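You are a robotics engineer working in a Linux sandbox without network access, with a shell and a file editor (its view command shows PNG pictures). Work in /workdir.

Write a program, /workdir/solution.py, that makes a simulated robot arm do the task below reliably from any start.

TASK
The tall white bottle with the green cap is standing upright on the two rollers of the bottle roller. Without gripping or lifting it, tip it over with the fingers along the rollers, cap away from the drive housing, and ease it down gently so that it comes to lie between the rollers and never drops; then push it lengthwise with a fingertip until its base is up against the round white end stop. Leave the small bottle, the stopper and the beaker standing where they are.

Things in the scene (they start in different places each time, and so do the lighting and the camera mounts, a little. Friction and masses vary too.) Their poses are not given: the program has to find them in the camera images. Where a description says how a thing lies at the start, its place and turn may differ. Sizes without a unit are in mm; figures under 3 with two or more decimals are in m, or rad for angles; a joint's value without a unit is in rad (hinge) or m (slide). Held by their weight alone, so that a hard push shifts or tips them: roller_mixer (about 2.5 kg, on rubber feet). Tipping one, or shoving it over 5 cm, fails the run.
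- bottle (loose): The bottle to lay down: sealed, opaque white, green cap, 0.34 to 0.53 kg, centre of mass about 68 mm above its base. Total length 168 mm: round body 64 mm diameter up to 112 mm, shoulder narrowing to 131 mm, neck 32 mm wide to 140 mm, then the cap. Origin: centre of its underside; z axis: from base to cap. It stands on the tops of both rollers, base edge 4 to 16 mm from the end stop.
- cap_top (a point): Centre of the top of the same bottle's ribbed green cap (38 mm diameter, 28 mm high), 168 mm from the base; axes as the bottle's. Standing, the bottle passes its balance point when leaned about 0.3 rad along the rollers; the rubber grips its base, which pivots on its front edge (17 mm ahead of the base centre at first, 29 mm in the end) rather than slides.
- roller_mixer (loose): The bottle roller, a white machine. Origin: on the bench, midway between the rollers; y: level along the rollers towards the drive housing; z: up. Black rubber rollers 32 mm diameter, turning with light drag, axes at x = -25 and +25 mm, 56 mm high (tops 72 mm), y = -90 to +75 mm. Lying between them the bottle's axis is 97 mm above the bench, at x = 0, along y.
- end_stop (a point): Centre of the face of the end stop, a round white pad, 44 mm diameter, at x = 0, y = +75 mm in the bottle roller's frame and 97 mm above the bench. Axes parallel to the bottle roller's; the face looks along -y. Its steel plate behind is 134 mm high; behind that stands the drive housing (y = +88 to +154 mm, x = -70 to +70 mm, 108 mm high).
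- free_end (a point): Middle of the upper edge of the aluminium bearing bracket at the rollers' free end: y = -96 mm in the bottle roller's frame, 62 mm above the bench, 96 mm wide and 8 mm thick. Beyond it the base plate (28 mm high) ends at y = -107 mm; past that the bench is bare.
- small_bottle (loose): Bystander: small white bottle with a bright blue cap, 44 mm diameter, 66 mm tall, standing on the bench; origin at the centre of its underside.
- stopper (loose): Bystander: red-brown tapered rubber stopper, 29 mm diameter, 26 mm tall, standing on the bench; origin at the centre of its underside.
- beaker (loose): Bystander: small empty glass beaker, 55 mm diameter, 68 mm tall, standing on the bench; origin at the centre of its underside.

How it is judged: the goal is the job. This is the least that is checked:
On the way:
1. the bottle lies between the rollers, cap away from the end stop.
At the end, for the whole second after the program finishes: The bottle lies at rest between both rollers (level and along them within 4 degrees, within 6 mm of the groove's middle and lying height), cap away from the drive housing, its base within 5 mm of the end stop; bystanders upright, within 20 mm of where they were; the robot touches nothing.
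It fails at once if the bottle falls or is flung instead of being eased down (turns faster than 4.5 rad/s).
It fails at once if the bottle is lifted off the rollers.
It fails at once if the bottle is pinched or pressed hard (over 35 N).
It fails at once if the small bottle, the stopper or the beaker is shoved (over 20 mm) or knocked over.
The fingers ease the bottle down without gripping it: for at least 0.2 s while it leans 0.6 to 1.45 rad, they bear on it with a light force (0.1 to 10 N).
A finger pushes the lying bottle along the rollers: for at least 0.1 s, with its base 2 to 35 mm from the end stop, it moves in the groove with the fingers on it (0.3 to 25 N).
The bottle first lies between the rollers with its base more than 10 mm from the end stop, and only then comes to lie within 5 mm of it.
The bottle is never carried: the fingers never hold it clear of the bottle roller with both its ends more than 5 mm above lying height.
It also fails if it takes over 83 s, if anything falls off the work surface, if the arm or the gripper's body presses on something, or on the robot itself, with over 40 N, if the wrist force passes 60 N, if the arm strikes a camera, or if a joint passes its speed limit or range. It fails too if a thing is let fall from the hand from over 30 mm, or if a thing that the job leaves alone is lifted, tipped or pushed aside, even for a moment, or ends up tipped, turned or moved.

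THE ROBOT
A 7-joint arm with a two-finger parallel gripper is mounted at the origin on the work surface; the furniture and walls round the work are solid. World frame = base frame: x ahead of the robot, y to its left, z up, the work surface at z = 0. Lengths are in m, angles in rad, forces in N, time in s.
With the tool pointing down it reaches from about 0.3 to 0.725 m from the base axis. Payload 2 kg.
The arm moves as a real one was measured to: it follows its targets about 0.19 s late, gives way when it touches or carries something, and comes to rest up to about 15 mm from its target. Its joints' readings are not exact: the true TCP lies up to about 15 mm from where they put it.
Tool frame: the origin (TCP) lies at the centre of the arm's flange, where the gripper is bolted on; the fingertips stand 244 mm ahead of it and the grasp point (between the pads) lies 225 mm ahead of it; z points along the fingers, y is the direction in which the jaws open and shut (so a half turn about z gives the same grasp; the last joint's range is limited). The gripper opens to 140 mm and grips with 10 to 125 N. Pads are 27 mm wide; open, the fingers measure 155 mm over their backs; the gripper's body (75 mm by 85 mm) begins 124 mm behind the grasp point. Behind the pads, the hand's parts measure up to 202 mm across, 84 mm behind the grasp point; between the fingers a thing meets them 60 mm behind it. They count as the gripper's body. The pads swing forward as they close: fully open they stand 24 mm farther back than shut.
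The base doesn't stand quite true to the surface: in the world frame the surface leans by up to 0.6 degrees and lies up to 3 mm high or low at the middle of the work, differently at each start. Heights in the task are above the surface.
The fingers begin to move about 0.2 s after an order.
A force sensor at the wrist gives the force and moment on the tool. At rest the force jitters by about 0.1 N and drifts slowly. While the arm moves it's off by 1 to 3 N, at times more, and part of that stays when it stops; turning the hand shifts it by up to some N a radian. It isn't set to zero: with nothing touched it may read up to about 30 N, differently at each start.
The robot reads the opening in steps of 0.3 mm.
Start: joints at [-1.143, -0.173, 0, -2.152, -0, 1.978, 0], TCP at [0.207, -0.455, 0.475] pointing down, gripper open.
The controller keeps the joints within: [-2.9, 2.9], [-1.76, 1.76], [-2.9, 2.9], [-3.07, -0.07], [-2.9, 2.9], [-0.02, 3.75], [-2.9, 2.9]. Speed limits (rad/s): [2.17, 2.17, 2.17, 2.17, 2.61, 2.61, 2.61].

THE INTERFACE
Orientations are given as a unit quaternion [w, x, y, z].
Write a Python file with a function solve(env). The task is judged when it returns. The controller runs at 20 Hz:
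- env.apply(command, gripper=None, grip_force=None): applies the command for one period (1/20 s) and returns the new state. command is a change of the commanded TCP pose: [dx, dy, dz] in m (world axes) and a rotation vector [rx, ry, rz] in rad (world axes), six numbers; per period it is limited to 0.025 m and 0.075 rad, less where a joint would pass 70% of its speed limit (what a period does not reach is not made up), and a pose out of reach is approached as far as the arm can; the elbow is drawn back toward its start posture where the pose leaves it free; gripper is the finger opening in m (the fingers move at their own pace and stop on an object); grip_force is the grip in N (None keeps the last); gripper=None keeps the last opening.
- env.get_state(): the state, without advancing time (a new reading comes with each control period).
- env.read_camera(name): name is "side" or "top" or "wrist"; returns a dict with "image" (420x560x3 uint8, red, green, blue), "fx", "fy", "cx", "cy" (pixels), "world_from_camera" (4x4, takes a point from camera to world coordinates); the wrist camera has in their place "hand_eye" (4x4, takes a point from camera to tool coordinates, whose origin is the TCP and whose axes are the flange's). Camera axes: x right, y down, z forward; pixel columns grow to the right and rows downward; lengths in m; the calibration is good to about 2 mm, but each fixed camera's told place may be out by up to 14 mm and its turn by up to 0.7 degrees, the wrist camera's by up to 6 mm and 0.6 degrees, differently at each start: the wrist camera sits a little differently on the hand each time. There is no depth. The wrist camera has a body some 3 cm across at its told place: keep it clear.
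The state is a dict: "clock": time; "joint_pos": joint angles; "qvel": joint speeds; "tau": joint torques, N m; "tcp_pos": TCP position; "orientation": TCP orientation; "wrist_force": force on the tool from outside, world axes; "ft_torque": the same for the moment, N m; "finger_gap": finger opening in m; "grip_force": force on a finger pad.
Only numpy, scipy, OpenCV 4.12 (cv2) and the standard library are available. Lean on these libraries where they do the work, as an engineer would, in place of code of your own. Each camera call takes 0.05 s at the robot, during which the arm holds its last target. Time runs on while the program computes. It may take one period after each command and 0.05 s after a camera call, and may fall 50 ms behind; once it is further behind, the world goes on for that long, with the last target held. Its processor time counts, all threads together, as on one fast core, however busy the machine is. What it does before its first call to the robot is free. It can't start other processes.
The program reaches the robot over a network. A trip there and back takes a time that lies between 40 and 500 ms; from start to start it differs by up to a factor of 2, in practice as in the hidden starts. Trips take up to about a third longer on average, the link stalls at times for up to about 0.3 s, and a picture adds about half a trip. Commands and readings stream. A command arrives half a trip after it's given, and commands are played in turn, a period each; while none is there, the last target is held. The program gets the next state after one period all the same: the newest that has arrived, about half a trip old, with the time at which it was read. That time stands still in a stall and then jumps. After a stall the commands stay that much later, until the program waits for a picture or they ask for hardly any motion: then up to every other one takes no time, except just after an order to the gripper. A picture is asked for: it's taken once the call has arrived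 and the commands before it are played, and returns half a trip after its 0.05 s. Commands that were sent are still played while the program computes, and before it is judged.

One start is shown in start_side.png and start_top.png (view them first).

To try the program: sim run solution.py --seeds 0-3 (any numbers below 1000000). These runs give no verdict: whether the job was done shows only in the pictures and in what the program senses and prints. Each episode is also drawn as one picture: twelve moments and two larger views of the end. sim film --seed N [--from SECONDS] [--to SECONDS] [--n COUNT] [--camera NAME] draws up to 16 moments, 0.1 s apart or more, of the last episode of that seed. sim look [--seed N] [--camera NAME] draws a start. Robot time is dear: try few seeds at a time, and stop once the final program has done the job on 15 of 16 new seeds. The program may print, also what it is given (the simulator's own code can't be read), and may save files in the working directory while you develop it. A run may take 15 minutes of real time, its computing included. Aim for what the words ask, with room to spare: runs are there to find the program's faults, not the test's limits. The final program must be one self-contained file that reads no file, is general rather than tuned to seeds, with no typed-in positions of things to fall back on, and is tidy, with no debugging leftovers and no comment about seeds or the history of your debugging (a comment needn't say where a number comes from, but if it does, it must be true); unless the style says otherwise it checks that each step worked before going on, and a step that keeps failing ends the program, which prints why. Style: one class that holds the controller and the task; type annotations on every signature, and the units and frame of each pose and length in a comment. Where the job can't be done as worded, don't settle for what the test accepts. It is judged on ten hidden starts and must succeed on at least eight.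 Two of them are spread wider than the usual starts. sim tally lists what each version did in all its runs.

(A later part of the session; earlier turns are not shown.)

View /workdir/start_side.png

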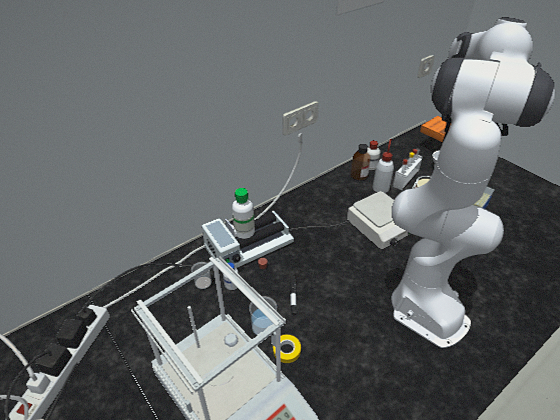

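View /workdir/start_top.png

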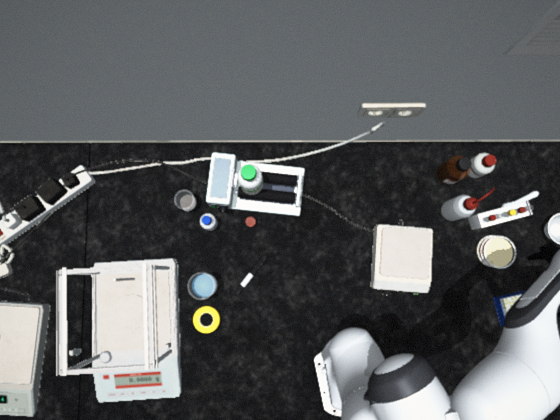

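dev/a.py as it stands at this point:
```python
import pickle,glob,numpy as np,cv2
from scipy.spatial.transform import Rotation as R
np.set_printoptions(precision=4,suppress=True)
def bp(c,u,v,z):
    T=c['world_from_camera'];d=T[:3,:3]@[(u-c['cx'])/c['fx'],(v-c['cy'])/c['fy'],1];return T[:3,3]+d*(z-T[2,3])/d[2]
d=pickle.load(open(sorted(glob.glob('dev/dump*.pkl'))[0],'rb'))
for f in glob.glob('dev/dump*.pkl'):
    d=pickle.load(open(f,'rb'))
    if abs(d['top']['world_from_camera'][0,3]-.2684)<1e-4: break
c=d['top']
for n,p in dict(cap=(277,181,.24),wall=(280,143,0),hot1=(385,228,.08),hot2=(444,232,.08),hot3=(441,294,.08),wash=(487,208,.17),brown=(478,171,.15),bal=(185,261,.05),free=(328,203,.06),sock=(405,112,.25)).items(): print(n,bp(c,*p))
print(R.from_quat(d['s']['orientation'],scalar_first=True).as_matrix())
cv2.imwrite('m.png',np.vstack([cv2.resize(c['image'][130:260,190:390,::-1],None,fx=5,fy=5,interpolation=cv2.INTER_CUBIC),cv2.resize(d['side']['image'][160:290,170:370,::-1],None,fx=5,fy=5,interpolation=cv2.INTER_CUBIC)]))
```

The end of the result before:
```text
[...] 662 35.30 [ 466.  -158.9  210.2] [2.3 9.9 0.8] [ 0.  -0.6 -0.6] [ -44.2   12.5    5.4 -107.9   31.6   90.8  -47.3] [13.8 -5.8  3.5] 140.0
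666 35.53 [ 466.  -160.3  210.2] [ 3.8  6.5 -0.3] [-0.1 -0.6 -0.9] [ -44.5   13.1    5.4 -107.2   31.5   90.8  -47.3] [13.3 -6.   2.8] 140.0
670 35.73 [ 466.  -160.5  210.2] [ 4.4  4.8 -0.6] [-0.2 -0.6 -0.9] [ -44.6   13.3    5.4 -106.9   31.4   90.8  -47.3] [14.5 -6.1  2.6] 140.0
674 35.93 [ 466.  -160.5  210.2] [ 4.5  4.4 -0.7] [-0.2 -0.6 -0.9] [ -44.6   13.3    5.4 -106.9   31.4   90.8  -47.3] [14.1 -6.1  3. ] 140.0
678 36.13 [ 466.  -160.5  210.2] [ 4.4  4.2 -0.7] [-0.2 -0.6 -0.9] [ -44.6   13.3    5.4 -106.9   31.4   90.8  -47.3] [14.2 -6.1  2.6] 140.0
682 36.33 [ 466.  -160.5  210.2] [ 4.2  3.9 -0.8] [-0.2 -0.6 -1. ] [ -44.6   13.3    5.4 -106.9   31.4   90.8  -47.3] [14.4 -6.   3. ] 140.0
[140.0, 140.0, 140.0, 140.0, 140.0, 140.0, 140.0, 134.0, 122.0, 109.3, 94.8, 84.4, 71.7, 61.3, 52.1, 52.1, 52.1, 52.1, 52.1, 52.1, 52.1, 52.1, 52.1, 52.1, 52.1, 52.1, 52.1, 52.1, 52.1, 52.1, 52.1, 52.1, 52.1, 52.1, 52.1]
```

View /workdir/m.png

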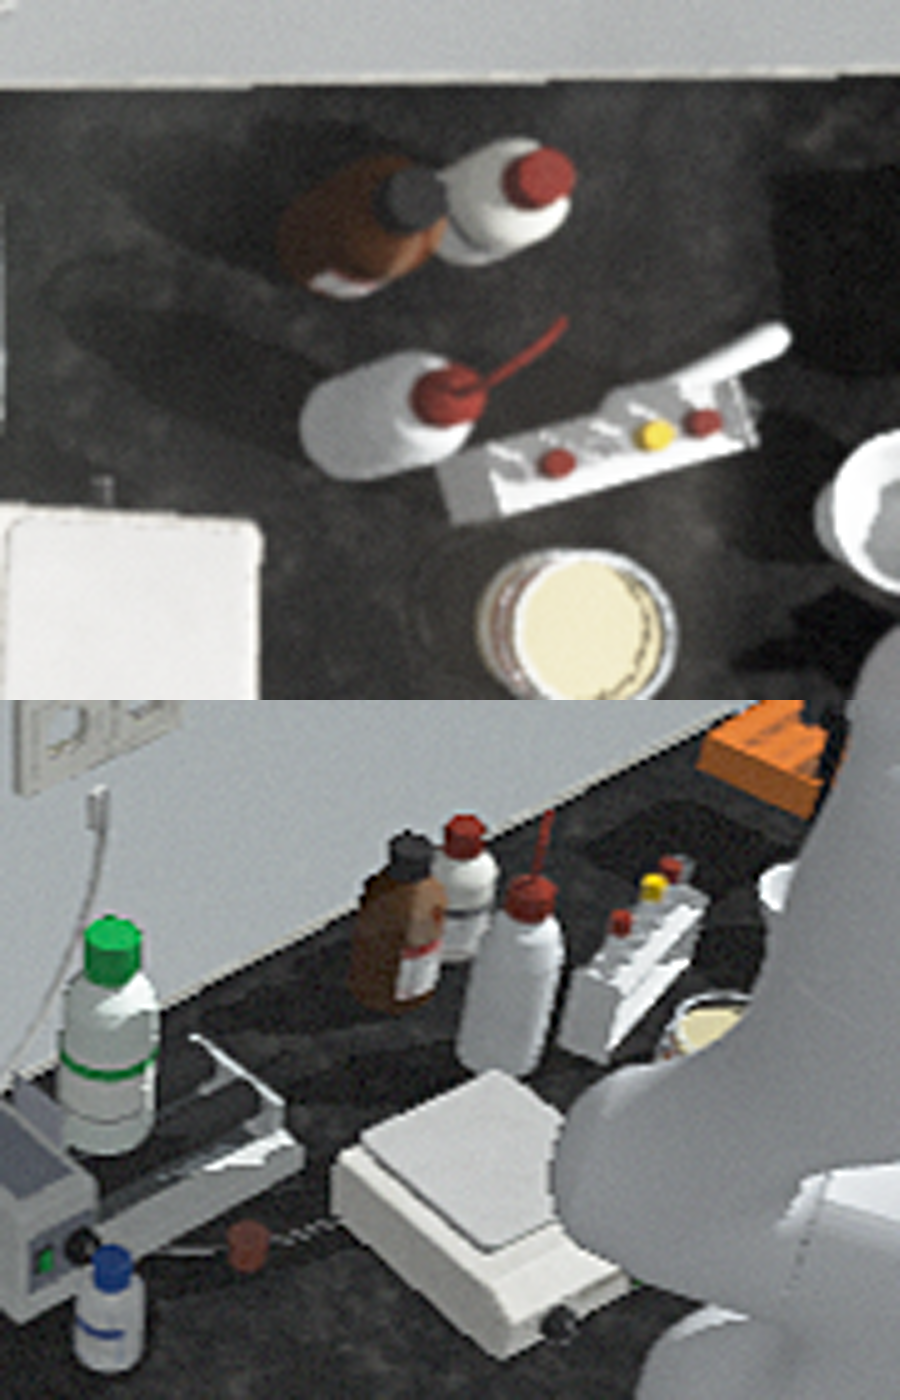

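```bash
cd /workdir; cat > dev/c.py <<'E'
import pickle,numpy as np,cv2
from scipy.spatial.transform import Rotation as R
np.set_printoptions(precision=3,suppress=True,linewidth=200)
D=pickle.load(open('dev/probe_19.pkl','rb'))
def ray(c,u,v):
    T=c['world_from_camera'];d=T[:3,:3]@[(u-c['cx'])/c['fx'],(v-c['cy'])/c['fy'],1];return T[:3,3],d/np.linalg.norm(d)
def tri(a,b):
    A=0;B=0
    for o,d in (ray(D['top'],380+a[0]/5-.4,120+a[1]/5-.4),ray(D['side'],290+b[0]/5-.4,110+(b[1]-700)/5-.4)):
        M=np.eye(3)-np.outer(d,d);A=A+M;B=B+M@o
    return np.linalg.solve(A,B)
for n,a,b in [('brown',(415,198),(411,842)),('white',(545,176),(465,826)),('wash',(452,395),(533,888)),('nozzle',(565,320),(549,813)),('hot',(260,525),(497,1072)),('hot2',(12,518),(362,1135))]: print(n,tri(a,b))
ims=[]
for n in (19,219):
  D=pickle.load(open(f'dev/probe_{n}.pkl','rb'))
  ims.append(cv2.resize(D['pics'][0][0]['image'][90:350,110:510,::-1],None,fx=3.5,fy=3.5,interpolation=cv2.INTER_CUBIC))
cv2.imwrite('m.png',np.vstack(ims))
im=D['pics'][4][0]['image'][200:420,:,::-1]; im2=D['pics'][0][0]['image'][200:420,:,::-1]
cv2.imwrite('m2.png',cv2.resize(np.clip(np.vstack([im,im2]).astype(int)*4,0,255).astype(np.uint8),None,fx=3,fy=3,interpolation=cv2.INTER_NEAREST))
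E
python3 dev/c.py
```

View /workdir/m.png

View /workdir/m2.png

```text
brown [ 0.534 -0.311  0.159]
white [ 0.551 -0.396  0.131]
wash [ 0.425 -0.32   0.173]
nozzle [ 0.461 -0.371  0.199]
hot [ 0.366 -0.244  0.078]
hot2 [ 0.369 -0.103  0.09 ]
```

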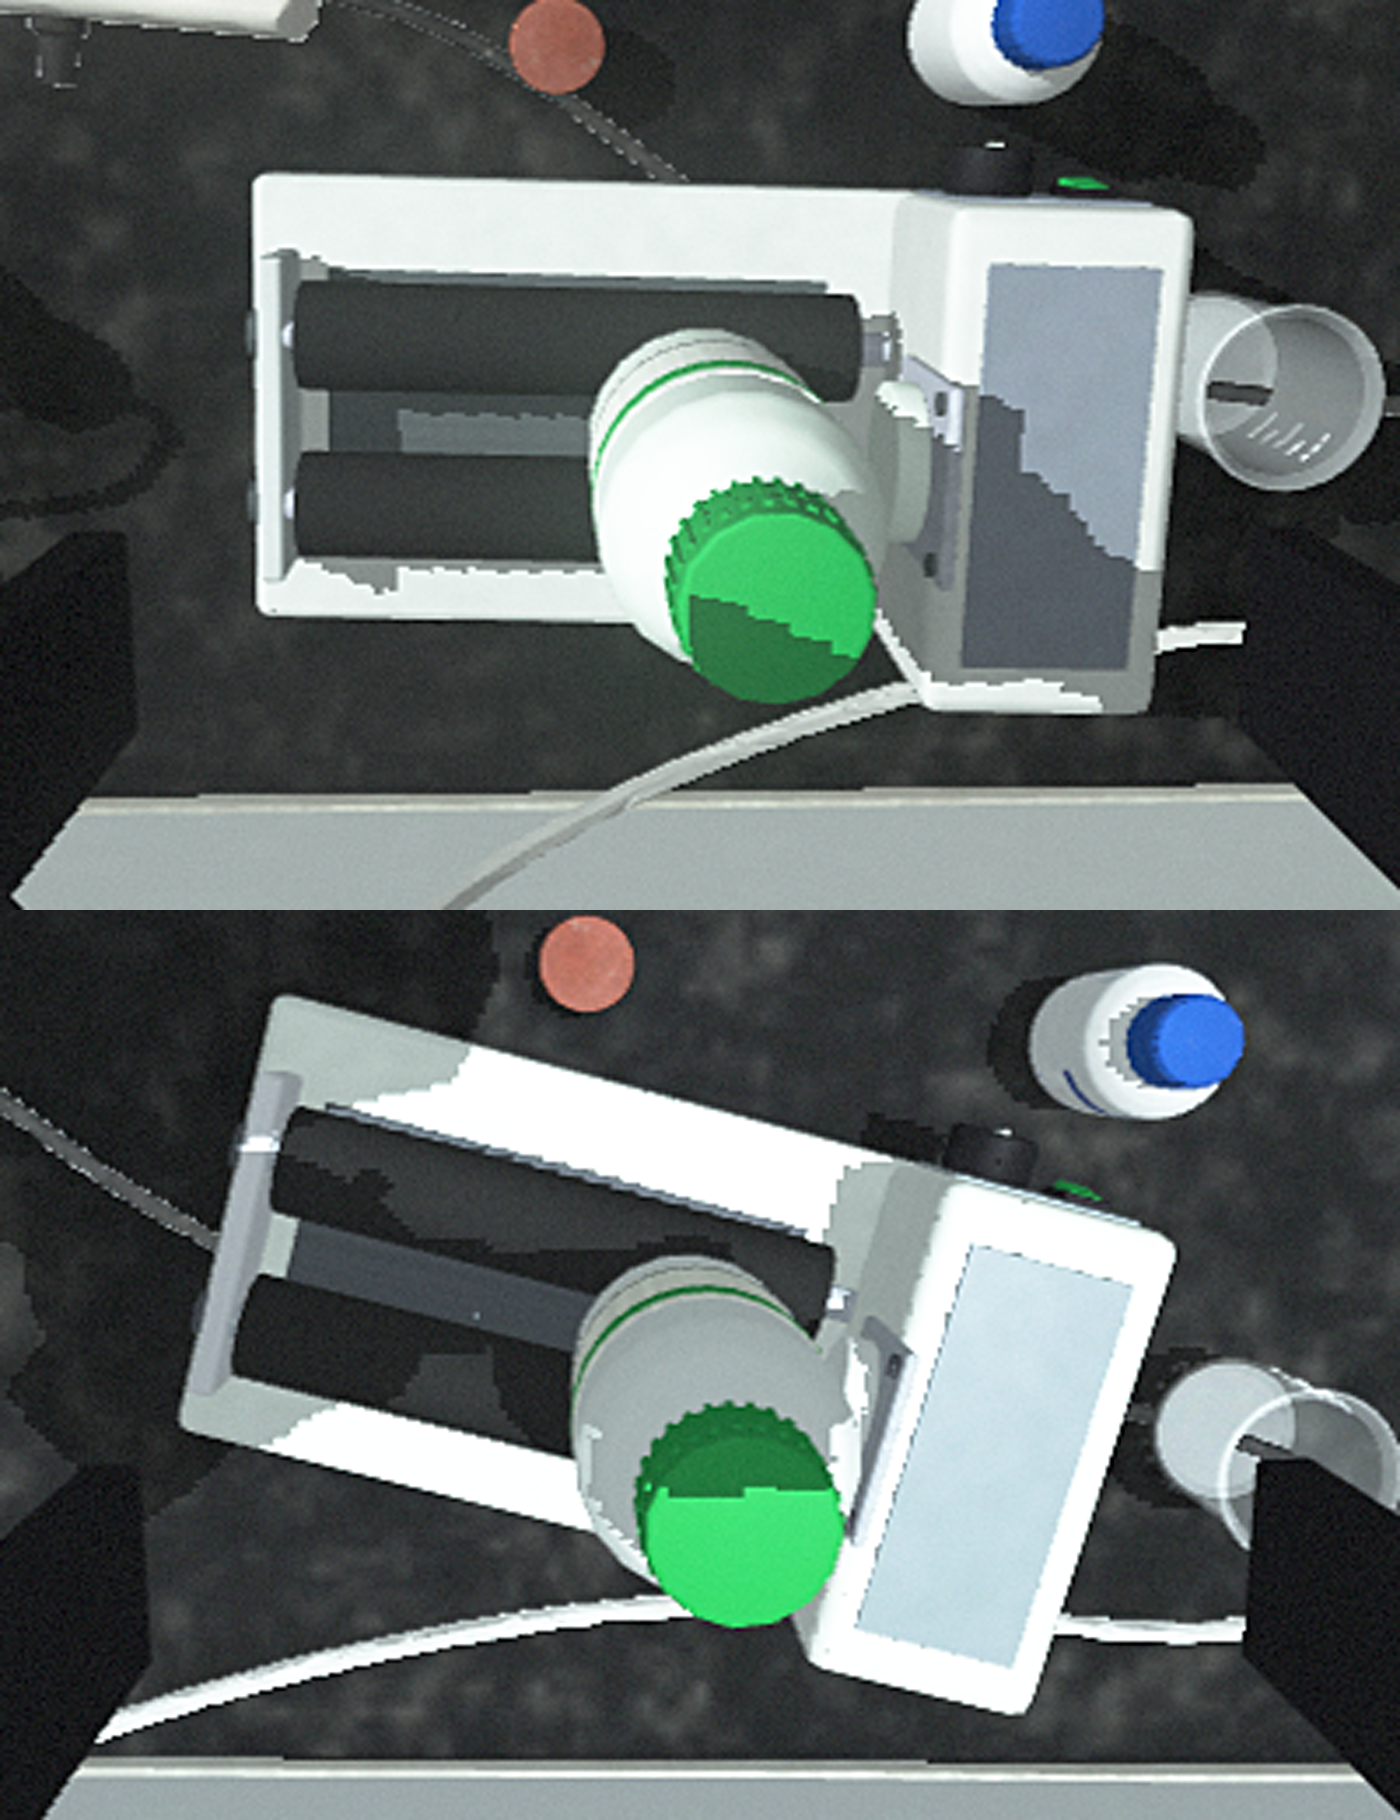

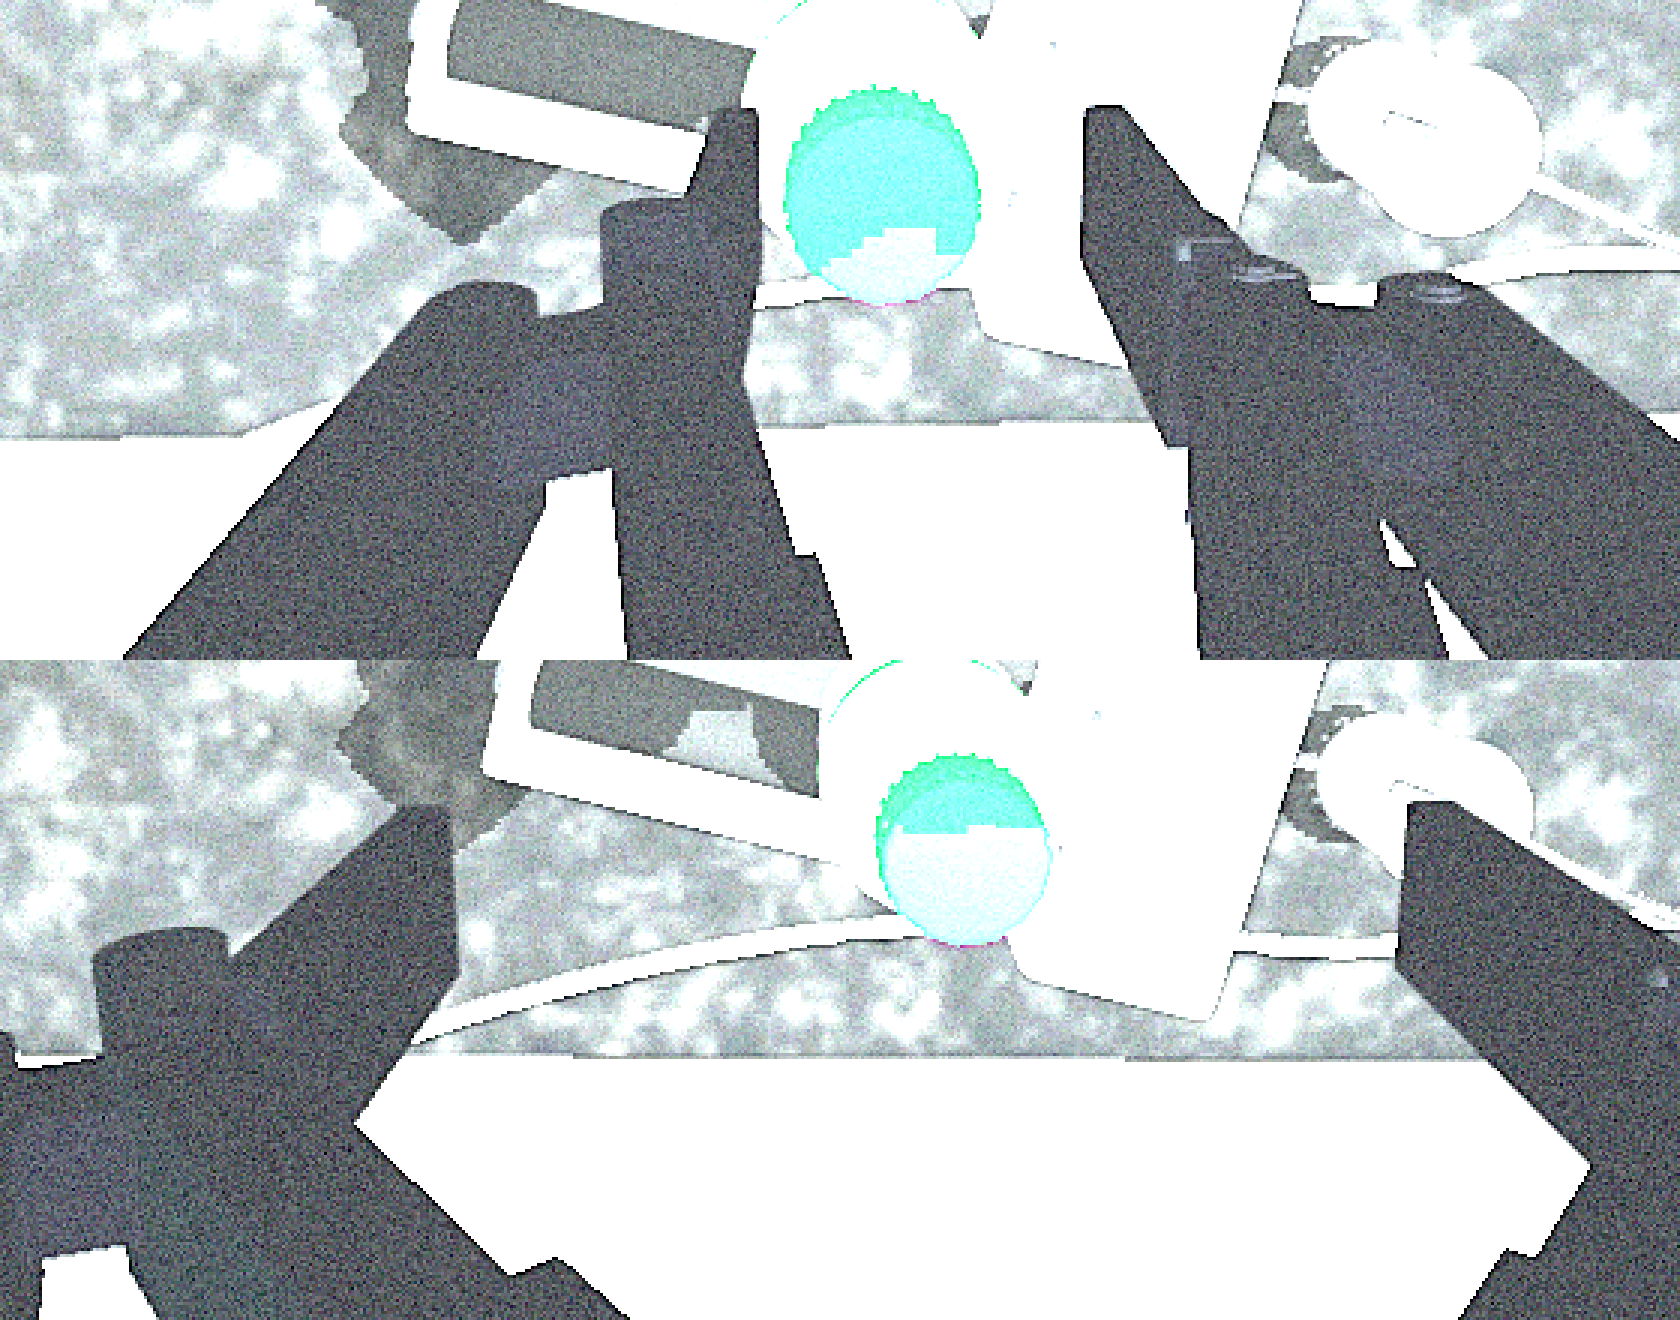

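```bash
cd /workdir; cat > solution.py <<'E'
"""Tip a standing bottle over on a bottle roller, ease it down and push it to the end stop.

The cap is caged loosely between the two pads. The rear pad nudges the bottle past its
balance point, the front pad catches it and carries the cap down its arc, and the shut
fingertips then push the lying bottle home until the wrist feels the end stop.

Units are m, rad, s and N. A pose `a_from_b` is a 4x4 matrix taking points from frame b to a.
Frames: world (the robot's base, as its joint readings put it), tool (flange; z along the
fingers, y across the jaws), camera (x right, y down, z forward) and roller (on the bench
between the rollers; y towards the drive housing, z up).
"""
from collections import deque
from typing import Any, Callable

import cv2
import numpy as np
from scipy.ndimage import gaussian_filter1d, map_coordinates
from scipy.optimize import least_squares
from scipy.spatial.transform import Rotation

Array = np.ndarray
Picture = dict[str, Any]


class BottleLayer:
    """Perception, arm control and the steps of the task."""

    PERIOD = 0.05  # s, control period
    TRIES = 3  # attempts at a step before giving up

    # Bottle (m, bottle frame).
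    BOTTLE_LENGTH = 0.168
    CAP_RADIUS = 0.019
    CAP_HEIGHT = 0.028

    # Bottle roller (m, roller frame).
    ROLLER_TOP = 0.072
    LYING_HEIGHT = 0.097  # of the lying bottle's axis
    END_STOP_Y = 0.075
    STANDING_Y = 0.033  # middle of the range in which the bottle stands
    # Outline seen from above, a row per edge: the two ends of the axis of its rounding,
    # the direction from its bright to its dark side, and the rounding's radius (negative
    # where the rounded part is the dark one).
    ROLLER_EDGES = np.array([
        [-0.066, -0.098, 0.024, -0.066, 0.080, 0.024, -1, 0, 0, 0.004],  # base plate
        [0.066, -0.098, 0.024, 0.066, -0.010, 0.024, 1, 0, 0, 0.004],
        [-0.064, -0.103, 0.024, -0.040, -0.103, 0.024, 0, -1, 0, 0.004],
        [0.064, -0.103, 0.024, 0.060, -0.103, 0.024, 0, -1, 0, 0.004],
        [-0.060, 0.150, 0.104, 0.060, 0.150, 0.104, 0, 1, 0, 0.004],  # drive housing
        [0.066, 0.098, 0.104, 0.066, 0.144, 0.104, 1, 0, 0, 0.004],
        [0.025, -0.085, 0.056, 0.025, -0.010, 0.056, -1, 0, 0, -0.016],  # far roller
    ])

    # Gripper (m, tool frame).
    OPEN_GAP = 0.140
    PAD_HALF_WIDTH = 0.0135
    PAD_THICKNESS = 0.0075
    FINGER_LENGTH = 0.244  # flange to the shut fingertips
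    FINGER_LINK = 0.100  # the pads swing on links of this length
    SHUT_LINK_SINE = -0.049  # sine of the links' angle from the tool axis when shut

    def __init__(self, env: Any) -> None:
        self.env = env

    # ------------------------------------------------------------------ geometry

    @staticmethod
    def pose(position: Array, rotation: Rotation) -> Array:
        """4x4 pose from a position (m) and a rotation, both in the parent frame."""
        matrix = np.eye(4)
        matrix[:3, :3], matrix[:3, 3] = rotation.as_matrix(), position
        return matrix

    @staticmethod
    def transform(a_from_b: Array, points: Array) -> Array:
        """Points (m) of frame b, given in frame a."""
        return np.asarray(points) @ a_from_b[:3, :3].T + a_from_b[:3, 3]

    def project(self, picture: Picture, camera_from_body: Array, points: Array) -> Array:
        """Pixels (column, row) of points (m, body frame)."""
        seen = self.transform(camera_from_body, points)
        focal, centre = (picture["fx"], picture["fy"]), (picture["cx"], picture["cy"])
        return seen[..., :2] / seen[..., 2:] * focal + centre

    def finger_length(self, gap: float) -> float:
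        """Tool z (m) of the fingertips at an opening (m)."""
        sine = self.SHUT_LINK_SINE + gap / 2 / self.FINGER_LINK
        swing = np.sqrt(1 - self.SHUT_LINK_SINE**2) - np.sqrt(1 - sine**2)
        return self.FINGER_LENGTH - self.FINGER_LINK * swing

    # ---------------------------------------------------------------- perception

    @staticmethod
    def sample(image: Array, pixels: Array) -> Array:
        """Interpolated values of a grey image at pixels (column, row)."""
        return map_coordinates(image, [pixels[..., 1], pixels[..., 0]], order=1, mode="nearest")

    @staticmethod
    def grey(picture: Picture) -> Array:
        return cv2.cvtColor(picture["image"], cv2.COLOR_RGB2GRAY).astype(float)

    @staticmethod
    def green_blobs(picture: Picture) -> list[Array]:
        """Outlines (pixels) of the cap-coloured patches."""
        hsv = cv2.cvtColor(cv2.GaussianBlur(picture["image"], (3, 3), 0), cv2.COLOR_RGB2HSV)
        mask = cv2.inRange(hsv, (50, 105, 45), (85, 255, 255))
        mask = cv2.morphologyEx(mask, cv2.MORPH_OPEN, np.ones((5, 5), np.uint8))
        outlines, _ = cv2.findContours(mask, cv2.RETR_EXTERNAL, cv2.CHAIN_APPROX_NONE)
        return [outline[:, 0] for outline in outlines]

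    def search_roller(self, picture: Picture, world_from_camera: Array) -> Array | None:
        """Rough world_from_roller: swing a bright and dark template about each green patch."""
        strip, across = np.linspace(-0.095, -0.015, 9), np.linspace(-0.055, 0.055, 9)
        bright = [(x, y, 0.028) for x in (-0.061, 0.063) for y in strip]
        bright += [(x, y, 0.108) for x in across for y in (0.105, 0.140)]
        dark = [(x, y, 0.056) for x in (-0.025, 0.025) for y in strip[2:]]
        dark += [(x, y, 0.028) for x in (-0.084, 0.084) for y in strip]
        dark += [(x, y, z) for x in across for y, z in ((-0.124, 0.028), (0.171, 0.108))]
        shade = np.log(self.grey(picture) + 10)
        camera_from_world = np.linalg.inv(world_from_camera)
        eye = world_from_camera[:3, 3]
        cap_z = self.ROLLER_TOP + self.BOTTLE_LENGTH - self.CAP_HEIGHT / 2
        best_contrast, best = 0.5, None
        for blob in self.green_blobs(picture):
            (column, row), radius = cv2.minEnclosingCircle(blob)
            ray = world_from_camera[:3, :3] @ [
                (column - picture["cx"]) / picture["fx"], (row - picture["cy"]) / picture["fy"], 1]
            depth = (cap_z - eye[2]) / ray[2]
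            if not 0.7 < radius * depth / picture["fx"] / self.CAP_RADIUS < 1.6:
                continue
            foot = (eye + depth * ray) * [1, 1, 0]
            for yaw in np.radians(np.arange(0, 360, 1.5)):
                turn = Rotation.from_euler("z", yaw)
                guess = self.pose(foot - turn.apply([0, self.STANDING_Y, 0]), turn)
                shades = self.sample(shade, self.project(picture, camera_from_world @ guess, bright + dark))
                contrast = shades[:len(bright)].mean() - shades[len(bright):].mean()
                if contrast > best_contrast:
                    best_contrast, best = contrast, guess
        return best

    def fit_edges(self, picture: Picture, edges: Array, camera_from_body: Callable[[Array], Array],
                  spread: Array, reaches: tuple[int, ...]) -> tuple[Array, float]:
        """Fit a body's edges (rows as in ROLLER_EDGES) to a picture.

        camera_from_body gives the body's pose for a 4x4 correction, whose expected size is
        spread (3 x m, 3 x rad). reaches are the search ranges (pixels) of successive rounds.
        Returns the correction and the share of the edge points that it explains.
        """
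        def correction(scaled: Array) -> Array:
            return self.pose(scaled[:3] * spread[:3], Rotation.from_rotvec(scaled[3:] * spread[3:]))

        counts = np.clip(np.linalg.norm(edges[:, 3:6] - edges[:, :3], axis=1) / 0.003, 6, 30).astype(int)
        rows = np.repeat(edges, counts, axis=0)
        along = rows[:, 3:6] - rows[:, :3]
        axis = rows[:, :3] + along * np.concatenate([np.linspace(0, 1, n) for n in counts])[:, None]
        grey = self.grey(picture)
        scaled = np.zeros(6)
        for reach in reaches:
            view = camera_from_body(correction(scaled))
            darkward = np.cross(along, axis - np.linalg.inv(view)[:3, 3])
            darkward *= np.sign(np.sum(darkward * rows[:, 6:9], axis=1))[:, None]
            darkward /= np.linalg.norm(darkward, axis=1)[:, None]
            points = axis + darkward * rows[:, 9:]
            pixels = self.project(picture, view, points)
            tangent = self.project(picture, view, points + 0.01 * along) - pixels
            tangent /= np.linalg.norm(tangent, axis=1)[:, None]
            normal = tangent[:, ::-1] * [1, -1]
            outside = self.project(picture, view, points + 0.001 * darkward) - pixels
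            normal *= np.sign(np.sum(normal * outside, axis=1))[:, None]

            offsets = np.arange(-reach, reach + 0.1, 0.25)  # pixels
            line = pixels[:, None] + offsets[:, None] * normal[:, None]
            profile = np.mean([self.sample(grey, line + k * tangent[:, None]) for k in (-1, 0, 1)], axis=0)
            drop = -gaussian_filter1d(profile, 3, order=1, mode="nearest")
            relative = drop / (gaussian_filter1d(profile, 10, mode="nearest") + 10)
            peak = relative.argmax(axis=1)
            found = (relative.max(axis=1) > 0.02) & (peak > 0) & (peak < len(offsets) - 1)
            target = line[np.arange(len(line)), peak]

            def misses(trial: Array) -> Array:
                moved = self.project(picture, camera_from_body(correction(trial)), points)
                return np.sum((moved - target) * normal, axis=1)[found]

            def residuals(trial: Array) -> Array:
                miss = misses(trial) / max(0.5, reach / 6)
                return np.r_[np.sign(miss) * np.sqrt(np.log1p(miss**2)), trial]

            scaled = least_squares(residuals, scaled, max_nfev=25).x
        self.dbg = (target[found], misses(scaled), np.repeat(np.arange(len(edges)), counts)[found], pixels)
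        return correction(scaled), float(np.sum(np.abs(misses(scaled)) < 1.2) / len(rows))

    def finger_edges(self, gap: float) -> Array:
        """Outline of both pads as the wrist camera sees it (m, tool frame) at an opening (m)."""
        half, tip = self.PAD_HALF_WIDTH, self.finger_length(gap)
        rows = []
        for side in (-1, 1):
            face, back = side * gap / 2, side * (gap / 2 + self.PAD_THICKNESS)
            rows += [
                [-0.8 * half, face, tip, 0.8 * half, face, tip, 0, side, 0, 0],
                [-half, face + side * 0.002, tip, -half, back - side * 0.002, tip, 1, 0, 0, 0],
                [-half, back, tip - 0.003, -half, back, tip - 0.030, 0, -side, 0, 0],
                [half, face, tip - 0.003, half, face, tip - 0.030, 0, side, 0, 0],
            ]
        return np.array(rows)

    def cap_rims(self, top: Array, lean: float) -> Array:
        """Points on the cap's two rims (m, roller frame), for its top's centre and a lean (rad)."""
        angle = np.linspace(0, 2 * np.pi, 48, endpoint=False)
        rim = self.CAP_RADIUS * np.c_[np.cos(angle), np.sin(angle), np.zeros_like(angle)]
        return top + Rotation.from_euler("x", lean).apply(np.r_[rim, rim - [0, 0, self.CAP_HEIGHT]])

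    def fit_cap(self, picture: Picture, camera_from_roller: Array, lean: float) -> Array | None:
        """Centre of the cap's top (m, roller frame), or None if no cap is seen at that lean (rad)."""
        height = self.LYING_HEIGHT if lean else self.ROLLER_TOP + self.BOTTLE_LENGTH
        angle = np.linspace(0, 2 * np.pi, 32, endpoint=False)
        directions = np.array([np.cos(angle), np.sin(angle)])
        for blob in sorted(self.green_blobs(picture), key=cv2.contourArea, reverse=True):
            extents = (blob @ directions).max(axis=0)

            def misses(place: Array) -> Array:
                rims = self.project(picture, camera_from_roller, self.cap_rims(np.r_[place, height], lean))
                return (rims @ directions).max(axis=0) - extents

            fit = least_squares(misses, np.zeros(2), x_scale=0.01, loss="soft_l1")
            self.dbgcap = fit.fun
            if np.mean(np.abs(fit.fun)) < 2.5:
                return np.r_[fit.x, height]
        return None
E
cat > dev/v.py <<'E'
import sys; sys.path.insert(0,'.')
import pickle,numpy as np,cv2,time
from solution import *
np.set_printoptions(precision=2,suppress=True,linewidth=200)
B=BottleLayer(None); inv=np.linalg.inv
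def show(p,tag):
    im=cv2.resize(p['image'][...,::-1],None,fx=2,fy=2,interpolation=cv2.INTER_CUBIC)
    for t,m,i,px in tag:
        for q in px: cv2.circle(im,tuple(int(v) for v in np.round(q*2+.5)),1,(255,128,0),-1)
        for q,e in zip(t,m): cv2.circle(im,tuple(int(v) for v in np.round(q*2+.5)),1,(0,255,0) if abs(e)<1.2 else (0,0,255),-1)
    return im
def per(d): return np.array([np.median(d[1][d[2]==k]) if (d[2]==k).any() else np.nan for k in range(d[2].max()+1)])
ims=[]
for n in (19,219):
    D=pickle.load(open(f'dev/probe_{n}.pkl','rb'))
    t=time.time();g=B.search_roller(D['top'],D['top']['world_from_camera']); print('top',g[:3,3]*1e3,np.degrees(np.arctan2(g[1,0],g[0,0])),time.time()-t)
    for k in range(5):
        p,s=D['pics'][k]; T=B.pose(s['tcp_pos'],Rotation.from_quat(s['orientation'],scalar_first=True))
        he=p['hand_eye']
        c,q=B.fit_edges(p,B.finger_edges(s['finger_gap']),lambda c:inv(he@c),np.r_[[.003]*3,[.005]*3],(20,8,4,3)); d1=B.dbg
        print(' fing',k,c[:3,3]*1e3,np.degrees(Rotation.from_matrix(c[:3,:3]).as_rotvec()),'tipshift',(B.transform(he@c@inv(he),[0,0,.23])-[0,0,.23])*1e3,q,per(d1))
        if k==0: HE=he@c
        W=T@HE; g=B.search_roller(p,W)
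        if g is None: print('none'); continue
        t=time.time()
        c,q=B.fit_edges(p,B.ROLLER_EDGES,lambda c:inv(W)@g@c,np.r_[.01,.01,.01,.01,.01,.05],(14,7,3,3)); M=g@c
        cap=B.fit_cap(p,inv(W)@M,0)
        print('   mix',M[:3,3]*1e3,np.degrees(Rotation.from_matrix(M[:3,:3]).as_rotvec()),q,per(B.dbg),'cap',None if cap is None else (cap*1e3,B.transform(M,cap)*1e3),B.dbgcap.mean(),B.dbgcap.std(),time.time()-t)
        if k in (0,4): ims.append(show(p,[d1,B.dbg]))
cv2.imwrite('m.png',np.vstack([np.hstack(ims[:2]),np.hstack(ims[2:4])]))
E
python3 dev/v.py
```

View /workdir/m.png

```text
top [488.   -15.98   0.  ] 1.5000000000000002 0.017291784286499023
 fing 0 [ 0.58 -0.2   1.87] [-0.    0.01  0.24] tipshift [ 0.22 -0.54  1.86] 0.6206896551724138 [-1.57  0.07 -0.1  -2.44 -0.18  0.01 -1.03 -1.54]
   mix [499.99 -11.66   5.14] [-1.38 -1.65 -1.9 ] 0.9230769230769231 [-0.02 -0.    0.27 -0.27 -0.02  0.04  0.2 ] cap (array([  0.55,  28.84, 240.  ]), array([494.68,  23.  , 244.31])) 0.691050208340148 0.5574111354699781 0.027286052703857422
 fing 1 [ 0.49 -0.62  0.86] [-0.06 -0.04  0.06] tipshift [-0.22 -0.33  0.9 ] 0.8103448275862069 [-0.79  0.24 -0.31 -1.67 -0.18 -0.05 -0.74 -0.26]
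   mix [499.77 -11.68   6.64] [ 0.1  -1.27 -1.97] 0.6363636363636364 [ 0.   -0.26  0.18 -0.08 -0.04   nan  0.04] cap (array([ -1.5 ,  34.06, 240.  ]), array([494.12,  22.08, 246.62])) 0.7669682224727212 0.5306341198544655 0.02803659439086914
 fing 2 [-0.21 -0.75  2.1 ] [-0.03  0.07 -0.37] tipshift [-0.29 -0.22  2.18] 0.7586206896551724 [-0.2    nan -0.11 -2.16 -0.2   0.06 -0.7  -0.43]
   mix [500.26  -9.94   4.34] [-0.91 -1.71 -2.03] 0.8181818181818182 [-0.26 -0.22  0.25 -0.02  0.04  2.71 -0.01] cap (array([  0.11,  29.49, 240.  ]), array([494.32,  23.44, 243.75])) 1.4377153491381365 1.5010363237673905 0.028422832489013672
 fing 3 [ 0.5  -0.82  1.78] [-0.1  -0.05  0.09] tipshift [-0.06 -0.27  1.79] 0.896551724137931 [-0.35  0.26 -0.57 -1.46 -0.39  0.01 -0.93 -0.37]
   mix [498.83 -12.25   5.5 ] [-1.34 -1.65 -2.03] 0.8181818181818182 [-0.   -0.19  0.48 -0.03  0.01  0.12  0.  ] cap (array([  1.48,  29.46, 240.  ]), array([494.56,  22.88, 244.7 ])) 0.5883247412790495 0.4990787040131436 0.02526998519897461
 fing 4 [ 0.35 -0.22 -0.38] [-0.09 -0.19 -0.55] tipshift [-0.02  0.15 -0.39] 0.7413793103448276 [-0.18  0.03 -1.11 -1.12  0.06  0.11 -0.15 -0.55]
   mix [500.09 -10.37   6.96] [-0.13 -1.48 -1.98] 0.5454545454545454 [ 0.02 -0.29  0.16 -0.03 -0.02  0.27 -0.01] cap (array([ -1.36,  33.21, 240.  ]), array([493.69,  23.51, 246.78])) 0.8570692444270953 0.6929973023462785 0.02555084228515625
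top [470.58 187.88   0.  ] -19.500000000000018 0.025246381759643555
 fing 0 [ 0.01 -3.39  1.18] [-0.08 -0.21  0.25] tipshift [-2.76  0.91  1.76] 0.6896551724137931 [-0.15  0.31 -0.45 -2.28 -0.01 -0.05 -1.68 -0.92]
   mix [477.56 171.96   4.99] [ -0.62  -2.14 -14.52] 0.993006993006993 [-0.   -0.21  0.03  0.19  0.01 -0.   -0.24] cap (array([  3.77,  39.31, 240.  ]), array([482.54, 212.76, 244.72])) 0.5402058746789271 0.49906518635069824 0.023143291473388672
 fing 1 [-0.91 -3.01  1.5 ] [0.03 0.   0.33] tipshift [-2.69  1.03  2.09] 0.7068965517241379 [-0.09  0.13 -1.49 -1.19 -0.13  0.02 -1.56 -0.31]
   mix [477.77 172.25   5.2 ] [ -0.52  -2.15 -14.48] 0.8321678321678322 [ 0.01 -0.23  0.02  0.24  0.04  0.02 -0.03] cap (array([  3.76,  39.52, 240.  ]), array([482.65, 212.86, 245.  ])) 0.5450334762623472 0.4207463979841099 0.022980213165283203
 fing 2 [-0.64 -3.17  1.27] [-0.01 -0.02  0.32] tipshift [-2.75  0.86  1.85] 0.7413793103448276 [-0.31  0.18 -0.78 -1.35 -0.11 -0.08 -1.69 -0.12]
   mix [480.5  175.2    4.17] [ -0.83  -2.09 -14.43] 0.8531468531468531 [-0.23 -0.49  0.3   0.03  0.23  1.85 -0.2 ] cap (array([  2.01,  36.27, 240.  ]), array([483.27, 214.38, 243.71])) 2.069085130911273 2.2411270854961787 0.03017878532409668
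 fing 3 [-1.17 -3.18  0.19] [-0.05  0.03  0.03] tipshift [-2.9   1.06  0.76] 0.8103448275862069 [-0.17 -0.02 -0.87 -1.24 -0.22  0.19  0.38 -0.14]
   mix [474.04 174.35   4.94] [ -0.46  -1.36 -14.53] 0.9790209790209791 [-0.01 -0.22 -0.2   0.2   0.01 -0.05 -0.06] cap (array([  3.45,  39.09, 240.  ]), array([481.77, 213.94, 244.75])) 0.44980497898747923 0.5194115004668913 0.023741960525512695
 fing 4 [-0.96 -3.13  1.56] [0.01 0.02 0.34] tipshift [-2.74  1.02  2.15] 0.6724137931034483 [-0.1   0.13 -1.41 -1.13 -0.3  -0.19 -1.48 -0.33]
   mix [477.21 173.79   5.02] [ -0.72  -2.   -14.39] 0.8881118881118881 [-0.01 -0.25  0.05  0.05  0.01  0.03 -0.03] cap (array([  3.11,  38.64, 240.  ]), array([481.9 , 214.46, 244.66])) 0.5145565197864604 0.6106080415815659 0.025356054306030273
```

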